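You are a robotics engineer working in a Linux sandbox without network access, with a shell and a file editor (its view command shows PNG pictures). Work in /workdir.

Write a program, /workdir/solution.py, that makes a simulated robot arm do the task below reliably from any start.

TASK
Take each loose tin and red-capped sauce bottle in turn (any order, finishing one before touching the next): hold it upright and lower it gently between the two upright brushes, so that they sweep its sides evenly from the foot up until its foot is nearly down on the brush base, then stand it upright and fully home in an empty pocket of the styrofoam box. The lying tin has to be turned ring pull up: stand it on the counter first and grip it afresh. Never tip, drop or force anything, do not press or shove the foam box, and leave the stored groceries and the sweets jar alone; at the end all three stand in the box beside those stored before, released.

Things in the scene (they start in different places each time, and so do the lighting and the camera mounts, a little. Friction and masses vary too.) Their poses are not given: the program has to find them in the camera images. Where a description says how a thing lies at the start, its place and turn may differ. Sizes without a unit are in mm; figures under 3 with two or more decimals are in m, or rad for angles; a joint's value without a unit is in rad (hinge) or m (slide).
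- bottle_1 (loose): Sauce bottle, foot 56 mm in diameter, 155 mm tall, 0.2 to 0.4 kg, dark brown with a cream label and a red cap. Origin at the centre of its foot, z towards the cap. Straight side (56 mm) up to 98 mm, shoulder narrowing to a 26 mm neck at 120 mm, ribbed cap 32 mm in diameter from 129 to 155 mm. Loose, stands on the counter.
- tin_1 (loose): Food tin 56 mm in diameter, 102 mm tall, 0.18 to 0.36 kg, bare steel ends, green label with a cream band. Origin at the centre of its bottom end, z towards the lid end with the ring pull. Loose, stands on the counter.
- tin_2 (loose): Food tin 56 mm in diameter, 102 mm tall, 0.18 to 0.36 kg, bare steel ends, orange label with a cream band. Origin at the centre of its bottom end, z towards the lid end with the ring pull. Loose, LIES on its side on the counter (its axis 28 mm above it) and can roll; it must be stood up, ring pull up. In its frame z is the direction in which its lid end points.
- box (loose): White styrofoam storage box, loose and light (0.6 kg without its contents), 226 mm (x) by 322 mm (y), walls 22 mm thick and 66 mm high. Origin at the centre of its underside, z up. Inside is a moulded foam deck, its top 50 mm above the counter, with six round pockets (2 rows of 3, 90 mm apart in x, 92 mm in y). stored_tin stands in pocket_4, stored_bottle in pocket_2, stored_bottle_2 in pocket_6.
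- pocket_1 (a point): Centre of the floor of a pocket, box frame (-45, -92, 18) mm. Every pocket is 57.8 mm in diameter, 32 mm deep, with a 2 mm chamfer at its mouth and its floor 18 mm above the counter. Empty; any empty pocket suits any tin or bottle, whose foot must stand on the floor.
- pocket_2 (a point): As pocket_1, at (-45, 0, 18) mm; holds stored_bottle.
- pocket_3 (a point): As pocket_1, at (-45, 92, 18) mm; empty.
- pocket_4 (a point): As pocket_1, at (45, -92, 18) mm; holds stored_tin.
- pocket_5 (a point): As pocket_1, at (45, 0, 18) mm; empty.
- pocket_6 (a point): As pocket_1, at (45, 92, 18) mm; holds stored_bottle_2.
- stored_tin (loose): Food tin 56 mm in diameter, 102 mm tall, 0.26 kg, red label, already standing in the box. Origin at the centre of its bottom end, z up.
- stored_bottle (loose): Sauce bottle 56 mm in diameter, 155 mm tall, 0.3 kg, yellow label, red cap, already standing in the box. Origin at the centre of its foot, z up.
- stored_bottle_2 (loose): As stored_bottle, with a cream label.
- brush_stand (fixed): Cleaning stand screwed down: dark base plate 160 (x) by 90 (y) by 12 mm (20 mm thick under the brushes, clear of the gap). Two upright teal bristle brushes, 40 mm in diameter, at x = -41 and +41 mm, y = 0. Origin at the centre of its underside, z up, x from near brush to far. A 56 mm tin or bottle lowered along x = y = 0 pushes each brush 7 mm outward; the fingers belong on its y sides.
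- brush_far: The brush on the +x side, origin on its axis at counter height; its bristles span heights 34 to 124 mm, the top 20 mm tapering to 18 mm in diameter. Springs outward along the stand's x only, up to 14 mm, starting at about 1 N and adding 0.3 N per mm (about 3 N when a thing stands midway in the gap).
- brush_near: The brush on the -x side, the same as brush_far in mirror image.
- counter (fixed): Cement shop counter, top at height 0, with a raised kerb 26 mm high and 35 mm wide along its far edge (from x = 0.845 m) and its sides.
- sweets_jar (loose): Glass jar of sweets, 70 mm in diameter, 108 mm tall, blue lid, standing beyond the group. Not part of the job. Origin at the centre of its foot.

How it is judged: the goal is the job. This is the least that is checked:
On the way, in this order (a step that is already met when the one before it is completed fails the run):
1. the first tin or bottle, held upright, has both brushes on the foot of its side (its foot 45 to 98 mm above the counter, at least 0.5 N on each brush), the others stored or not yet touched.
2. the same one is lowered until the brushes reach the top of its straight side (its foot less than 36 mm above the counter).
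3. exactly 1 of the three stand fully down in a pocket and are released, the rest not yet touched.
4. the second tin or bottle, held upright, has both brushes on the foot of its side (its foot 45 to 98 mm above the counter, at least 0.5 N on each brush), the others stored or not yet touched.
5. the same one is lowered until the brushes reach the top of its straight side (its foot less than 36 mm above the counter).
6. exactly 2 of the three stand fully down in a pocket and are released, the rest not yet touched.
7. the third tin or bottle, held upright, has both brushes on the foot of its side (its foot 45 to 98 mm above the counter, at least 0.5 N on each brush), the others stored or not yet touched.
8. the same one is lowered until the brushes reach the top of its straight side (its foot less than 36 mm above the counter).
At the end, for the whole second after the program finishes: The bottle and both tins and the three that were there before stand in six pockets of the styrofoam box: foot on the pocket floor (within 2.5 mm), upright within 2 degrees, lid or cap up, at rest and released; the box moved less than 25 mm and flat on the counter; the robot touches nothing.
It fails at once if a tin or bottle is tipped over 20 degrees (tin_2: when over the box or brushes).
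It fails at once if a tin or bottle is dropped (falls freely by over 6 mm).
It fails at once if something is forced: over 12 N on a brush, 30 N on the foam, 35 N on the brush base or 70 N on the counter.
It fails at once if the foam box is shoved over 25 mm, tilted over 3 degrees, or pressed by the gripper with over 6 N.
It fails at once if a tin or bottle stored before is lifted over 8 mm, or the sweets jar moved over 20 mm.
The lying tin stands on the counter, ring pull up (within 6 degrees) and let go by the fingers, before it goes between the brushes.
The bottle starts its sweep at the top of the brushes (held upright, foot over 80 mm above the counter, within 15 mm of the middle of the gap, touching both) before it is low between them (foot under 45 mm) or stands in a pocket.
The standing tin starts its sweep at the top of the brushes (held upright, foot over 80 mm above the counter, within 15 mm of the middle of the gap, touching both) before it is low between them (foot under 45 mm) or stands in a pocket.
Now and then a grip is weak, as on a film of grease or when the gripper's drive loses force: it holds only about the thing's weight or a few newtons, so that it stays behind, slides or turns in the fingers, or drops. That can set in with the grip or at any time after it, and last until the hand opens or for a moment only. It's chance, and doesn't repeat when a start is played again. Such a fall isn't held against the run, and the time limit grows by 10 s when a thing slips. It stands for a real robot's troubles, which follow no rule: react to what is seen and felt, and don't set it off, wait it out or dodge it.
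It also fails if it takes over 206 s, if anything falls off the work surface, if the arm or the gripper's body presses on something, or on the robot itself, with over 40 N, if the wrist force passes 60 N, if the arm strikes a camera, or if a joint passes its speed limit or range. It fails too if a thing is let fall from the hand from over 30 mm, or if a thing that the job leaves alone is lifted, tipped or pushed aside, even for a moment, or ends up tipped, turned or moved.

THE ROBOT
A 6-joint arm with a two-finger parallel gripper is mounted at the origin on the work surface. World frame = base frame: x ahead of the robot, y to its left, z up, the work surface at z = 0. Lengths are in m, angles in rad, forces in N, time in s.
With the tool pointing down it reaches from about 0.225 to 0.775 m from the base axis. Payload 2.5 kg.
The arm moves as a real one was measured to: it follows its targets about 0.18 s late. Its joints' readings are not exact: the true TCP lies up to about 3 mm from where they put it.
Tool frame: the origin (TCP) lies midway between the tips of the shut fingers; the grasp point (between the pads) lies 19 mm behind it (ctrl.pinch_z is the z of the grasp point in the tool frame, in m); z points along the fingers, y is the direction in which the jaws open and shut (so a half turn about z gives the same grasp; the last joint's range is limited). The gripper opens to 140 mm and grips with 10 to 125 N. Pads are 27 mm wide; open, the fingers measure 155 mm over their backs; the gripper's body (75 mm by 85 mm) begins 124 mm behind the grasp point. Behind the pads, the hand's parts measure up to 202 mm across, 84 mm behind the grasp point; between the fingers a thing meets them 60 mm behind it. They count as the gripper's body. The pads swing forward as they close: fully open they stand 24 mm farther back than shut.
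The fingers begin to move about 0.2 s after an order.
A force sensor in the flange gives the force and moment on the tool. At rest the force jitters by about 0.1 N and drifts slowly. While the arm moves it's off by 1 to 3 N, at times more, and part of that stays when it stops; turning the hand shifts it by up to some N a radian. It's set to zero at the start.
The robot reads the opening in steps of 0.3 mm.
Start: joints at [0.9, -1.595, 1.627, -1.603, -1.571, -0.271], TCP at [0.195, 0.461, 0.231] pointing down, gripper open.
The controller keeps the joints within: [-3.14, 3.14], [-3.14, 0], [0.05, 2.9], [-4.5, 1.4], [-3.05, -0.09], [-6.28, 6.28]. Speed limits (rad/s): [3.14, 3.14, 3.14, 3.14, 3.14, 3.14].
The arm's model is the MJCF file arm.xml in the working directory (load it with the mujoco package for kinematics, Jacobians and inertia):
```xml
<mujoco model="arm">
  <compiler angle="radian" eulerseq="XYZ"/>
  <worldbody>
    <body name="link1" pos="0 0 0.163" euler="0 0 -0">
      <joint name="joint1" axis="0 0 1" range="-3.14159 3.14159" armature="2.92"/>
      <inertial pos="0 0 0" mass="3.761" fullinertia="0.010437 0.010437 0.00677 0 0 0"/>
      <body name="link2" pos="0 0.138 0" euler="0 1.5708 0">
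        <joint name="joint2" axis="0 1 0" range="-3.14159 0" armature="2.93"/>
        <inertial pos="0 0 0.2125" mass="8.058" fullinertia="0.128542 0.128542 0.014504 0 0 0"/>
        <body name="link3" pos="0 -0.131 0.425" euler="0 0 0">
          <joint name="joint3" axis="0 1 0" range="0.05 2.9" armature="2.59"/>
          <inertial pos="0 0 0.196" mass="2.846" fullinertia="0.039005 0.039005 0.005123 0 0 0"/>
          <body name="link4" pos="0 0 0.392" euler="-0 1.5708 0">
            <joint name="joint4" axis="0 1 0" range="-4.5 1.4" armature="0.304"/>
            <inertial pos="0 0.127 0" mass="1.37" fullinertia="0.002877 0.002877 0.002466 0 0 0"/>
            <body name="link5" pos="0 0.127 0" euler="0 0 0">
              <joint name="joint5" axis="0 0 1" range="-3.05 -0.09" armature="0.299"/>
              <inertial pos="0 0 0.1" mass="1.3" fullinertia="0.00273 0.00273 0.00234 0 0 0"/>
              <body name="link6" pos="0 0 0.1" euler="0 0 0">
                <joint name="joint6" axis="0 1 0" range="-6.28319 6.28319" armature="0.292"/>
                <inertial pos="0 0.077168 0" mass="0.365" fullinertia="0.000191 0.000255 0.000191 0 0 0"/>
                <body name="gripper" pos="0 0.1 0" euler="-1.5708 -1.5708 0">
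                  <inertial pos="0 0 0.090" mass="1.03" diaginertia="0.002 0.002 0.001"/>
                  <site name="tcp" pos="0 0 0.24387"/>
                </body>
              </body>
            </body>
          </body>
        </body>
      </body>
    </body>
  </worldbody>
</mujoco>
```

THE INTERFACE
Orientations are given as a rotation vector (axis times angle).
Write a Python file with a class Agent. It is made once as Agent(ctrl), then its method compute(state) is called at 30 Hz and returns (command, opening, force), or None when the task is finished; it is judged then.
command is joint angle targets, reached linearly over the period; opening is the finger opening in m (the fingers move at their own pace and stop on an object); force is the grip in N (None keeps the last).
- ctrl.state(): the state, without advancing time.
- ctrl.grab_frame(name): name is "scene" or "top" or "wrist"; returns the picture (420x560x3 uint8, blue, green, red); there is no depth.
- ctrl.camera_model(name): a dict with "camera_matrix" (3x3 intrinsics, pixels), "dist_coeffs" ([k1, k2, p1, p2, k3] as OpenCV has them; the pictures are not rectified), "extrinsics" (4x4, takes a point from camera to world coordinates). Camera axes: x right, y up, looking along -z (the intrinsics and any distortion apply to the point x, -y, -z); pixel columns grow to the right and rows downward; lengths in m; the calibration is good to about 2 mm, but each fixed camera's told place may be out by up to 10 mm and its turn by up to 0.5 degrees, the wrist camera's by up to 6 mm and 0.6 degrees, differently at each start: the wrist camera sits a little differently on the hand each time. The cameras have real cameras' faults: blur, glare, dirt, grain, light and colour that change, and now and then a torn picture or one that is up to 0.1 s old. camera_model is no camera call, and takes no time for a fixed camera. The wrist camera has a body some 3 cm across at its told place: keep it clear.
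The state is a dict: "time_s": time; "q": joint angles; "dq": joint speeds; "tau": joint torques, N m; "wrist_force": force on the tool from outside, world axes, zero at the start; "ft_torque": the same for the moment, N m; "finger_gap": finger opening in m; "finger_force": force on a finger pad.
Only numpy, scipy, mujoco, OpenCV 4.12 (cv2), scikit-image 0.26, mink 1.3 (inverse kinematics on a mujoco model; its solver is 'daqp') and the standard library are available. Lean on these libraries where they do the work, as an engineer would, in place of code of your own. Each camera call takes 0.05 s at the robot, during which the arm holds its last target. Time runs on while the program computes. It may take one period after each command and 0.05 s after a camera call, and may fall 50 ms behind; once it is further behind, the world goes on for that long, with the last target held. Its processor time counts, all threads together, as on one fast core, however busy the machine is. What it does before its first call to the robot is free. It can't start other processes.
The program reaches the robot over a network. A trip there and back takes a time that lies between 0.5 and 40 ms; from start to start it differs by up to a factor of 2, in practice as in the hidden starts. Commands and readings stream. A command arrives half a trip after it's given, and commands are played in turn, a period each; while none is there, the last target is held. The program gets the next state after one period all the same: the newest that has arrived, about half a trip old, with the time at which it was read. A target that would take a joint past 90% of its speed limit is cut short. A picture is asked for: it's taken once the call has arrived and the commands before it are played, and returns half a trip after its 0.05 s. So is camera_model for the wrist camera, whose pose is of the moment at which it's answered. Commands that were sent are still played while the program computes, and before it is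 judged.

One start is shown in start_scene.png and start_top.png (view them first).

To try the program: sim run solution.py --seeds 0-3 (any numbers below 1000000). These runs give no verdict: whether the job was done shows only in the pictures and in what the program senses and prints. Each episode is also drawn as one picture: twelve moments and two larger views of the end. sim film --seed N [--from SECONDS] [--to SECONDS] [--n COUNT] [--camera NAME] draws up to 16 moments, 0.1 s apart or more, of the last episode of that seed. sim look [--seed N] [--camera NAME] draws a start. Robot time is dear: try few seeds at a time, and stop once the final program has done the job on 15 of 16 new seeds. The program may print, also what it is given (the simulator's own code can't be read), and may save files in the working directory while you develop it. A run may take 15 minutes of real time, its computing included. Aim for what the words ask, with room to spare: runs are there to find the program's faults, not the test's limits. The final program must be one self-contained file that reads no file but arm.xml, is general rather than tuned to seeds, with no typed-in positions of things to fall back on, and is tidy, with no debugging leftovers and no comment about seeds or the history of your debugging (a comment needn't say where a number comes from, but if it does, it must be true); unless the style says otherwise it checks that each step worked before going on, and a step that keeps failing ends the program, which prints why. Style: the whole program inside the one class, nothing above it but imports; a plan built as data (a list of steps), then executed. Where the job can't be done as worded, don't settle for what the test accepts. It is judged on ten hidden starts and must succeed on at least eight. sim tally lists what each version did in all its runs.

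View /workdir/start_scene.png

View /workdir/start_top.png

```bash
cd /workdir; ls -la; sim --help; sim run --help; sim film --help; sim look --help; nproc; python -V
```

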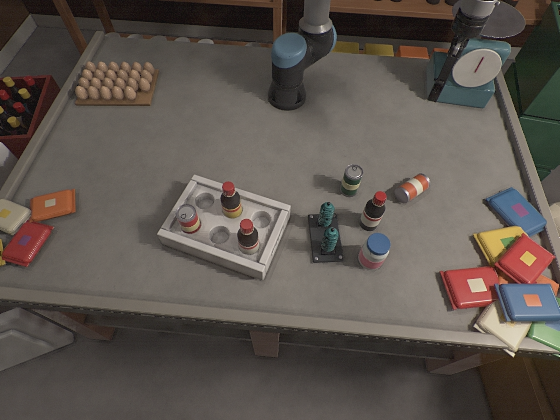

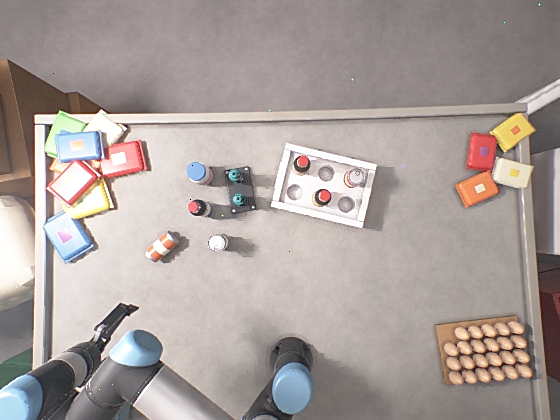

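```text
total 672
drwxr-xr-x  3 agent agent   4096 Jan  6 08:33 .
drwxr-xr-x 23 root  root    4096 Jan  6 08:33 ..
-rw-r--r--  1 agent agent   1910 Jan  1  1970 arm.xml
drwxr-xr-x  2 agent agent   4096 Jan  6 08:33 pics
-rw-r--r--  1 agent agent 339846 Jan  1  1970 start_scene.png
-rw-r--r--  1 agent agent 328025 Jan  1  1970 start_top.png
usage: sim [-h] {run,look,film,tally} ...

positional arguments:
  {run,look,film,tally}

options:
  -h, --help            show this help message and exit
usage: sim run [-h] [--seeds SEEDS] [--film] program

positional arguments:
  program

options:
  -h, --help     show this help message and exit
  --seeds SEEDS
  --film
usage: sim film [-h] [--seed SEED] [--from START] [--to STOP] [--n N]
                [--camera CAMERA]

options:
  -h, --help       show this help message and exit
  --seed SEED
  --from START
  --to STOP
  --n N
  --camera CAMERA
usage: sim look [-h] [--seed SEED] [--camera CAMERA]

options:
  -h, --help       show this help message and exit
  --seed SEED
  --camera CAMERA
4
Python 3.13.15
```

```bash
cd /workdir; for s in 0 1 2; do sim look --seed $s; done; sim look --seed 0 --camera wrist; ls pics; sim tally
```

```text
picture: /workdir/pics/look_1.png
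picture: /workdir/pics/look_2.png
picture: /workdir/pics/look_3.png
picture: /workdir/pics/look_4.png
look_1.png
look_2.png
look_3.png
look_4.png
no runs yet
```

View /workdir/pics/look_1.png

View /workdir/pics/look_4.png

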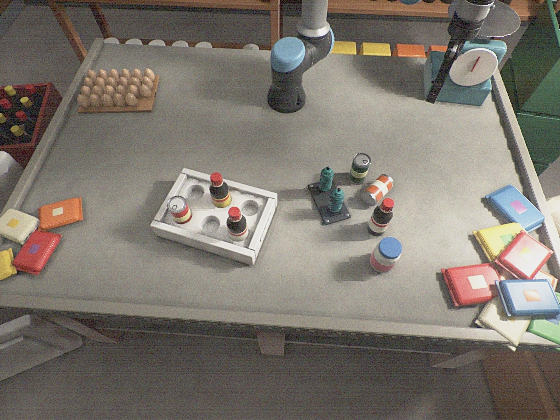

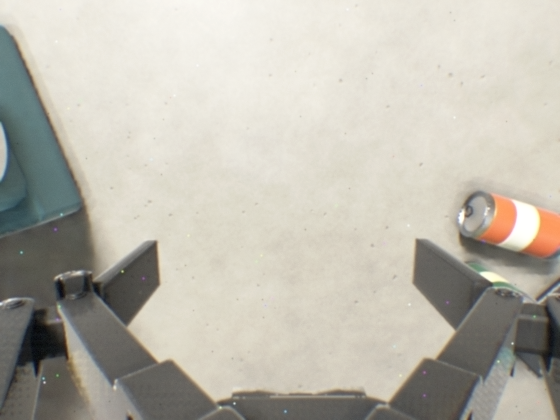

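```bash
cd /workdir; mkdir -p dev; for s in $(seq 0 19); do p=$(sim look --seed $s --camera top | awk '{print $2}'); cp $p dev/top_$s.png;  p=$(sim look --seed $s --camera scene | awk '{print $2}'); cp $p dev/scene_$s.png; done
python -c "
import cv2,numpy as np
ims=[cv2.resize(cv2.imread(f'dev/top_{s}.png')[110:300,120:420],None,fx=1.5,fy=1.5,interpolation=cv2.INTER_CUBIC) for s in range(20)]
cv2.imwrite('dev/m.png',np.vstack([np.hstack(ims[i*4:i*4+4]) for i in range(5)]))"
cat > dev/p0.py <<'E'
import numpy as np, cv2, time
class Agent:
    def __init__(s,ctrl):
        s.c=ctrl
        np.set_printoptions(precision=4,suppress=True)
        print([a for a in dir(ctrl) if a[0]!='_'], ctrl.pinch_z)
        for n in ('scene','top','wrist'):
            print(n,ctrl.camera_model(n))
        print(ctrl.state())
    def compute(s,st):
        return None
E
sim run dev/p0.py --seeds 0-1
```

View /workdir/dev/m.png

```text
seed 0: ran (1.31 s)
  peaks (forces smoothed over 0.04 s; joint_speed as a share of its limit): {'wrist_N': 0.02, 'joint_speed': 0.0}
  printed:
    ['Unreachable', 'camera_model', 'grab_frame', 'pinch_z', 'state'] -0.0188
    scene {'camera_matrix': array([[361.2817,   0.    , 279.5   ],
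           [  0.    , 361.2817, 209.5   ],
           [  0.    ,   0.    ,   1.    ]]), 'dist_coeffs': array([-0.,  0.,  0.,  0.,  0.]), 'extrinsics': array([[-0.0656, -0.8539,  0.5162,  1.102 ],
           [ 0.9978, -0.0605,  0.0268,  0.0431],
           [ 0.0083,  0.5169,  0.856 ,  1.0069],
           [ 0.    ,  0.    ,  0.    ,  1.    ]])}
    top {'camera_matrix': array([[330.4875,   0.    , 285.8   ],
           [  0.    , 330.4875, 208.625 ],
           [  0.    ,   0.    ,   1.    ]]), 'dist_coeffs': array([0.0532, 0.    , 0.    , 0.    , 0.    ]), 'extrinsics': array([[-0.0102,  0.9975, -0.0693,  0.4626],
           [-0.9999, -0.01  ,  0.0025, -0.0005],
           [ 0.0018,  0.0693,  0.9976,  1.189 ],
           [ 0.    ,  0.    ,  0.    ,  1.    ]])}
    wrist {'camera_matrix': array([[378.35 ,   0.   , 280.375],
           [  0.   , 378.175, 209.85 ],
           [  0.   ,   0.   ,   1.   ]]), 'dist_coeffs': array([-0.028 ,  0.0185,  0.    ,  0.    ,  0.    ]), 'extrinsics': array([[ 0.9211,  0.3818,  0.0759,  0.2191],
           [-0.3893,  0.9033,  0.1803,  0.5205],
           [ 0.0002, -0.1957,  0.9807,  0.4554],
           [ 0.    ,  0.    ,  0.    ,  1.    ]])}
    {'time_s': 0.0083, 'q': array([ 0.8997, -1.5945,  1.6272, -1.6035, -1.5708, -0.2713]), 'dq': array([-0.0008, -0.    , -0.0011,  0.0015, -0.0021, -0.0008]), 'tau': array([ -0.0037, -22.684 , -23.7135,  -2.6242,  -0.0205,   0.0044]), 'wrist_force': array([-0.3383, -0.0334,  0.0481]), 'ft_torque': array([-0.0017,  0.0015, -0.0059]), 'finger_force': 0.0, 'finger_gap': 0.139992}
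seed 1: ran (1.31 s)
  peaks (forces smoothed over 0.04 s; joint_speed as a share of its limit): {'wrist_N': 0.02, 'joint_speed': 0.0}
  printed:
    ['Unreachable', 'camera_model', 'grab_frame', 'pinch_z', 'state'] -0.0188
    scene {'camera_matrix': array([[361.2817,   0.    , 279.5   ],
           [  0.    , 361.2817, 209.5   ],
           [  0.    ,   0.    ,   1.    ]]), 'dist_coeffs': array([-0.,  0.,  0.,  0.,  0.]), 'extrinsics': array([[-0.0153, -0.8495,  0.5274,  1.1065],
           [ 0.9999, -0.0173,  0.0013,  0.0229],
           [ 0.008 ,  0.5273,  0.8496,  0.9647],
           [ 0.    ,  0.    ,  0.    ,  1.    ]])}
    top {'camera_matrix': array([[330.4875,   0.    , 285.8   ],
           [  0.    , 330.4875, 208.625 ],
           [  0.    ,   0.    ,   1.    ]]), 'dist_coeffs': array([0.0532, 0.    , 0.    , 0.    , 0.    ]), 'extrinsics': array([[-0.02  ,  0.9966, -0.0795,  0.4401],
           [-0.9998, -0.0203, -0.0034,  0.0116],
           [-0.005 ,  0.0794,  0.9968,  1.2069],
           [ 0.    ,  0.    ,  0.    ,  1.    ]])}
    wrist {'camera_matrix': array([[378.35 ,   0.   , 280.375],
           [  0.   , 378.175, 209.85 ],
           [  0.   ,   0.   ,   1.   ]]), 'dist_coeffs': array([-0.028 ,  0.0185,  0.    ,  0.    ,  0.    ]), 'extrinsics': array([[ 0.9211,  0.3818,  0.0759,  0.2191],
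           [-0.3893,  0.9033,  0.1803,  0.5205],
           [ 0.0002, -0.1957,  0.9807,  0.4554],
           [ 0.    ,  0.    ,  0.    ,  1.    ]])}
    {'time_s': 0.0083, 'q': array([ 0.8997, -1.5945,  1.6272, -1.6035, -1.5708, -0.2713]), 'dq': array([-0.0005,  0.0001, -0.0013, -0.0003, -0.001 , -0.0012]), 'tau': array([ -0.0061, -22.6755, -23.7148,  -2.6353,  -0.0021,  -0.0026]), 'wrist_force': array([ 0.159 ,  0.0154, -0.2048]), 'ft_torque': array([0.0039, 0.0029, 0.0106]), 'finger_force': 0.0, 'finger_gap': 0.139992}
2 run
```

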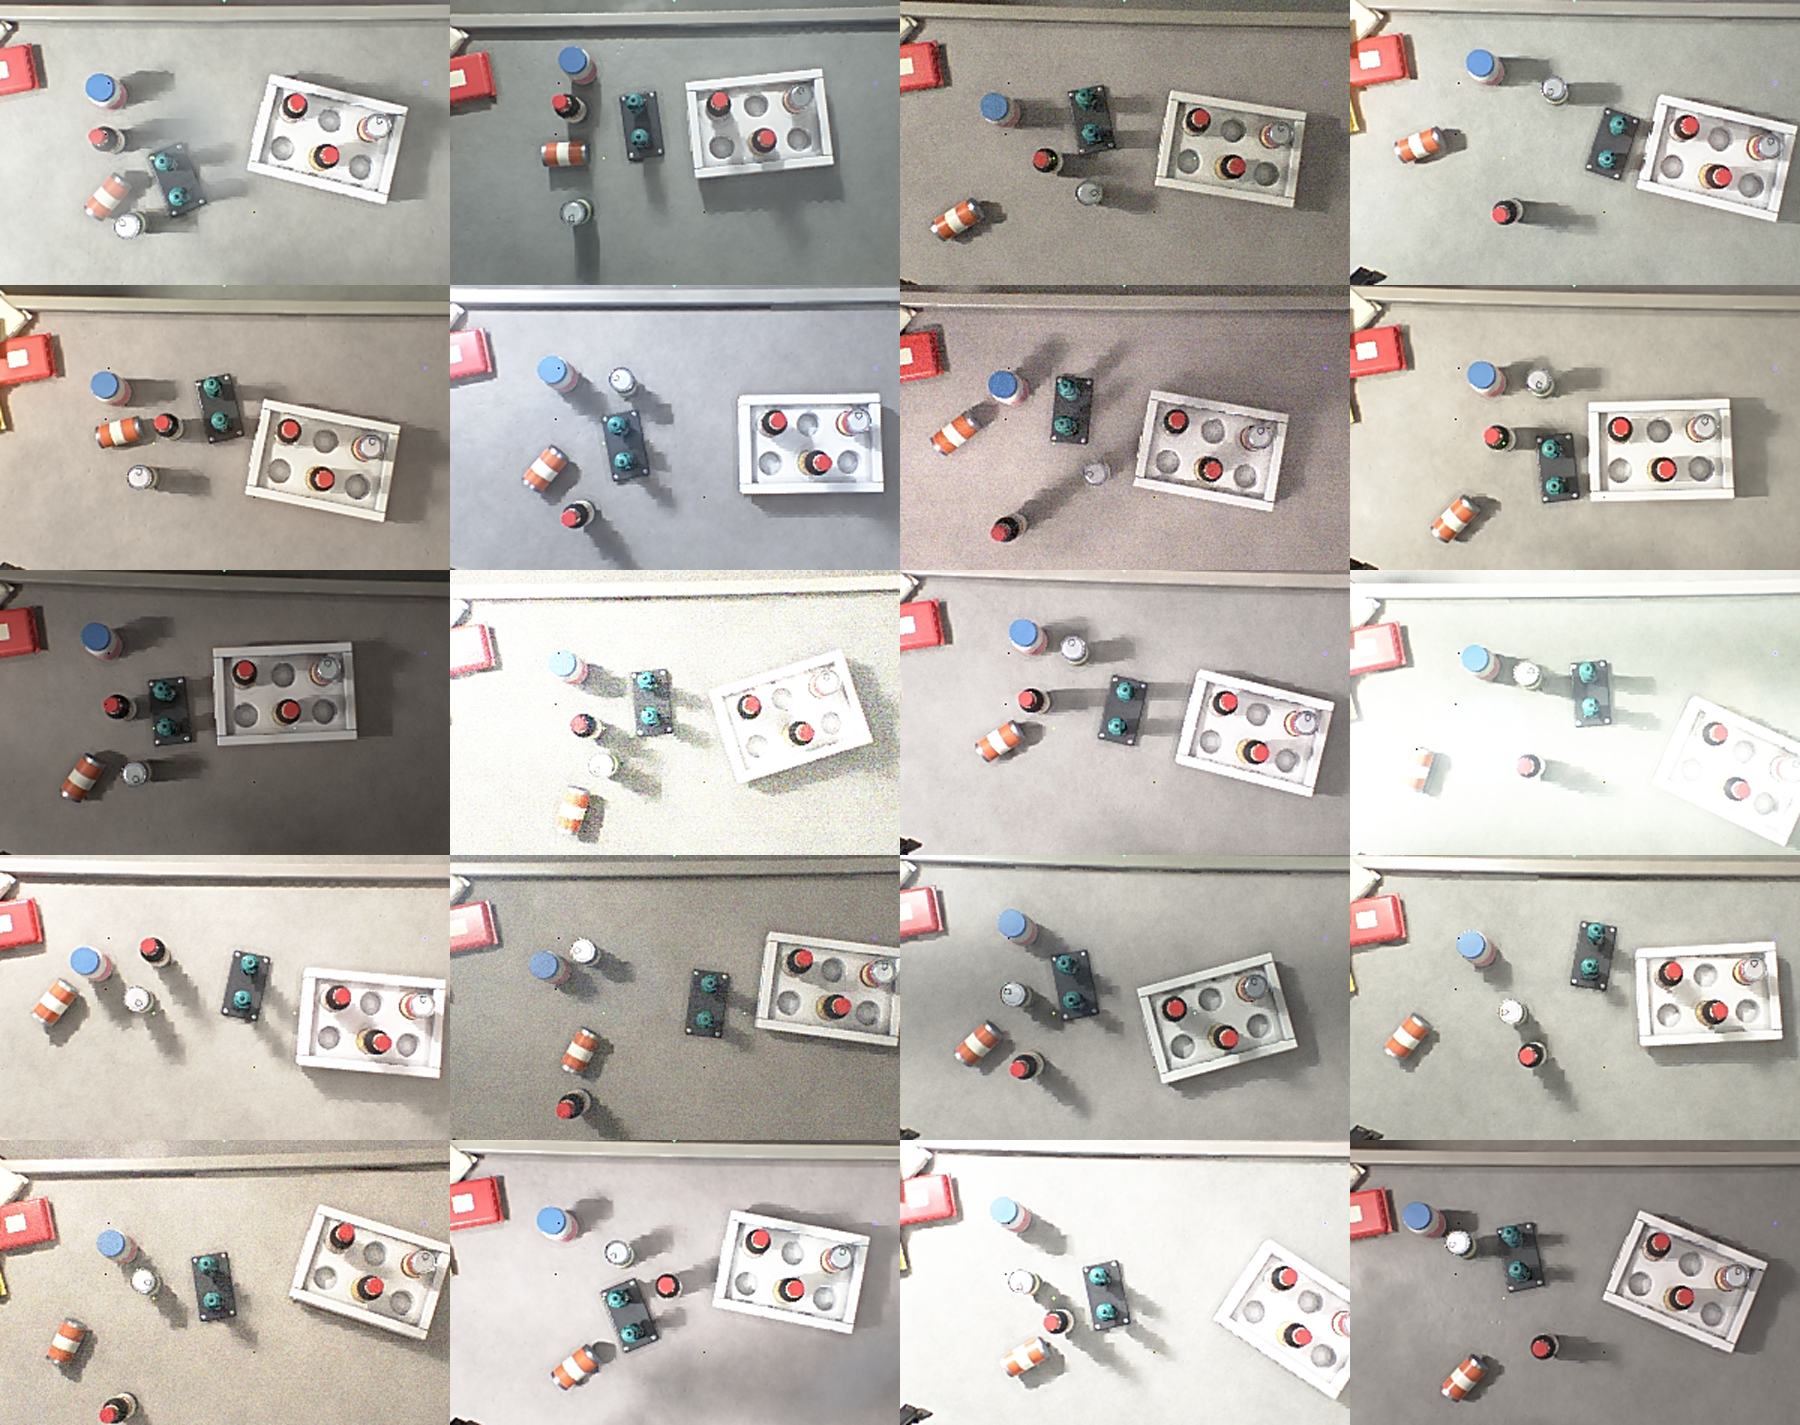

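```bash
cd /workdir; mkdir -p dev/d1; cat > dev/p1.py <<'E'
import numpy as np, cv2, time, mujoco, mink, pickle, os
from scipy.spatial.transform import Rotation as Rot, Slerp
FULL=True
class Agent:
    def __init__(s,ctrl):
        s.c=ctrl
        s.m=mujoco.MjModel.from_xml_path('arm.xml'); s.cfg=mink.Configuration(s.m)
        s.task=mink.FrameTask('tcp','site',1.,0.3,lm_damping=1e-3)
        s.g=s.run(); s.rec=[]; s.op=0.14; s.log=[]
    def fk(s,q):
        s.cfg.update(q); return s.cfg.get_transform_frame_to_world('tcp','site').as_matrix()
    def ik(s,T,q):
        s.cfg.update(q); s.task.set_target(mink.SE3.from_matrix(T))
        for i in range(30):
            v=mink.solve_ik(s.cfg,[s.task],1.,'daqp',damping=1e-9); s.cfg.integrate_inplace(v,1.)
            if abs(v).max()<1e-5:break
        return s.cfg.q.copy()
    def mv(s,p,yaw,t):
        T0=s.fk(s.q); y0=s.yaw
        n=int(t*30)
        for i in range(1,n+1):
            u=i/n;u=u**3*(10-15*u+6*u*u); T=np.eye(4); T[:3,3]=T0[:3,3]*(1-u)+u*np.array(p)
            T[:3,:3]=Rot.from_euler('z',y0+(yaw-y0)*u).as_matrix()@np.diag([1,-1,-1.])
            s.q=s.ik(T,s.q); yield
        s.yaw=yaw
        for i in range(14): yield
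    def snap(s,n):
        im=s.c.grab_frame(n); s.rec.append(dict(n=n,im=im,cm=s.c.camera_model(n),st=s.c.state(),T=s.fk(s.c.state()['q'])))
    def run(s):
        s.q=s.st['q'].copy(); T=s.fk(s.q); s.yaw=np.arctan2(T[1,0],T[0,0]); 
        for n in ['top','scene']*3+['wrist']: s.snap(n)
        if FULL:
            np.set_printoptions(precision=5,suppress=True)
            print(s.yaw,np.linalg.inv(T)@s.rec[-1]['cm']['extrinsics'])
            y=0 if abs(s.yaw)<np.pi/2 else np.sign(s.yaw)*np.pi
            for p,yaw,op in [((.42,.33,.22),y,.14),((.52,.15,.22),y,.14),((.52,-.18,.22),y,.14),((.56,-.18,.22),y+1.57,.08),((.6,-.18,.22),y+3.14,.056)]:
                s.op=op
                yield from s.mv(p,yaw,1.6); s.snap('wrist'); s.snap('wrist')
        k=len(os.listdir('dev/d1'))
        pickle.dump((s.rec,s.log),open('dev/d1/%d.pkl'%int(time.time()*1000+os.getpid()%7),'wb'))
        print(s.rec[0]['cm']['extrinsics'][:3,3])
    def compute(s,st):
        s.st=st
        try: next(s.g)
        except StopIteration: return None
        s.log.append((st,s.q.copy()))
        return s.q,s.op,40
E
sim run dev/p1.py --seeds 0; ls -la dev/d1
```

```text
seed 0: ran (12.62 s)
  peaks (forces smoothed over 0.04 s; joint_speed as a share of its limit): {'wrist_N': 0.96, 'joint_speed': 0.55}
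  printed:
    1.1710236733095336 [[-0.00009  0.98068  0.19562  0.06476]
     [ 1.       0.00014 -0.00023 -0.00078]
     [-0.00025  0.19562 -0.98068 -0.22427]
     [ 0.       0.       0.       1.     ]]
    [ 0.46257 -0.00052  1.18903]
seed 0 drawn, picture: /workdir/pics/film_3_0.png
1 run
total 11884
drwxr-xr-x 2 agent agent     4096 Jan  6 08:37 .
drwxr-xr-x 3 agent agent     4096 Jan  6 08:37 ..
-rw-r--r-- 1 agent agent 12157199 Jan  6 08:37 1799224653897.pkl
```

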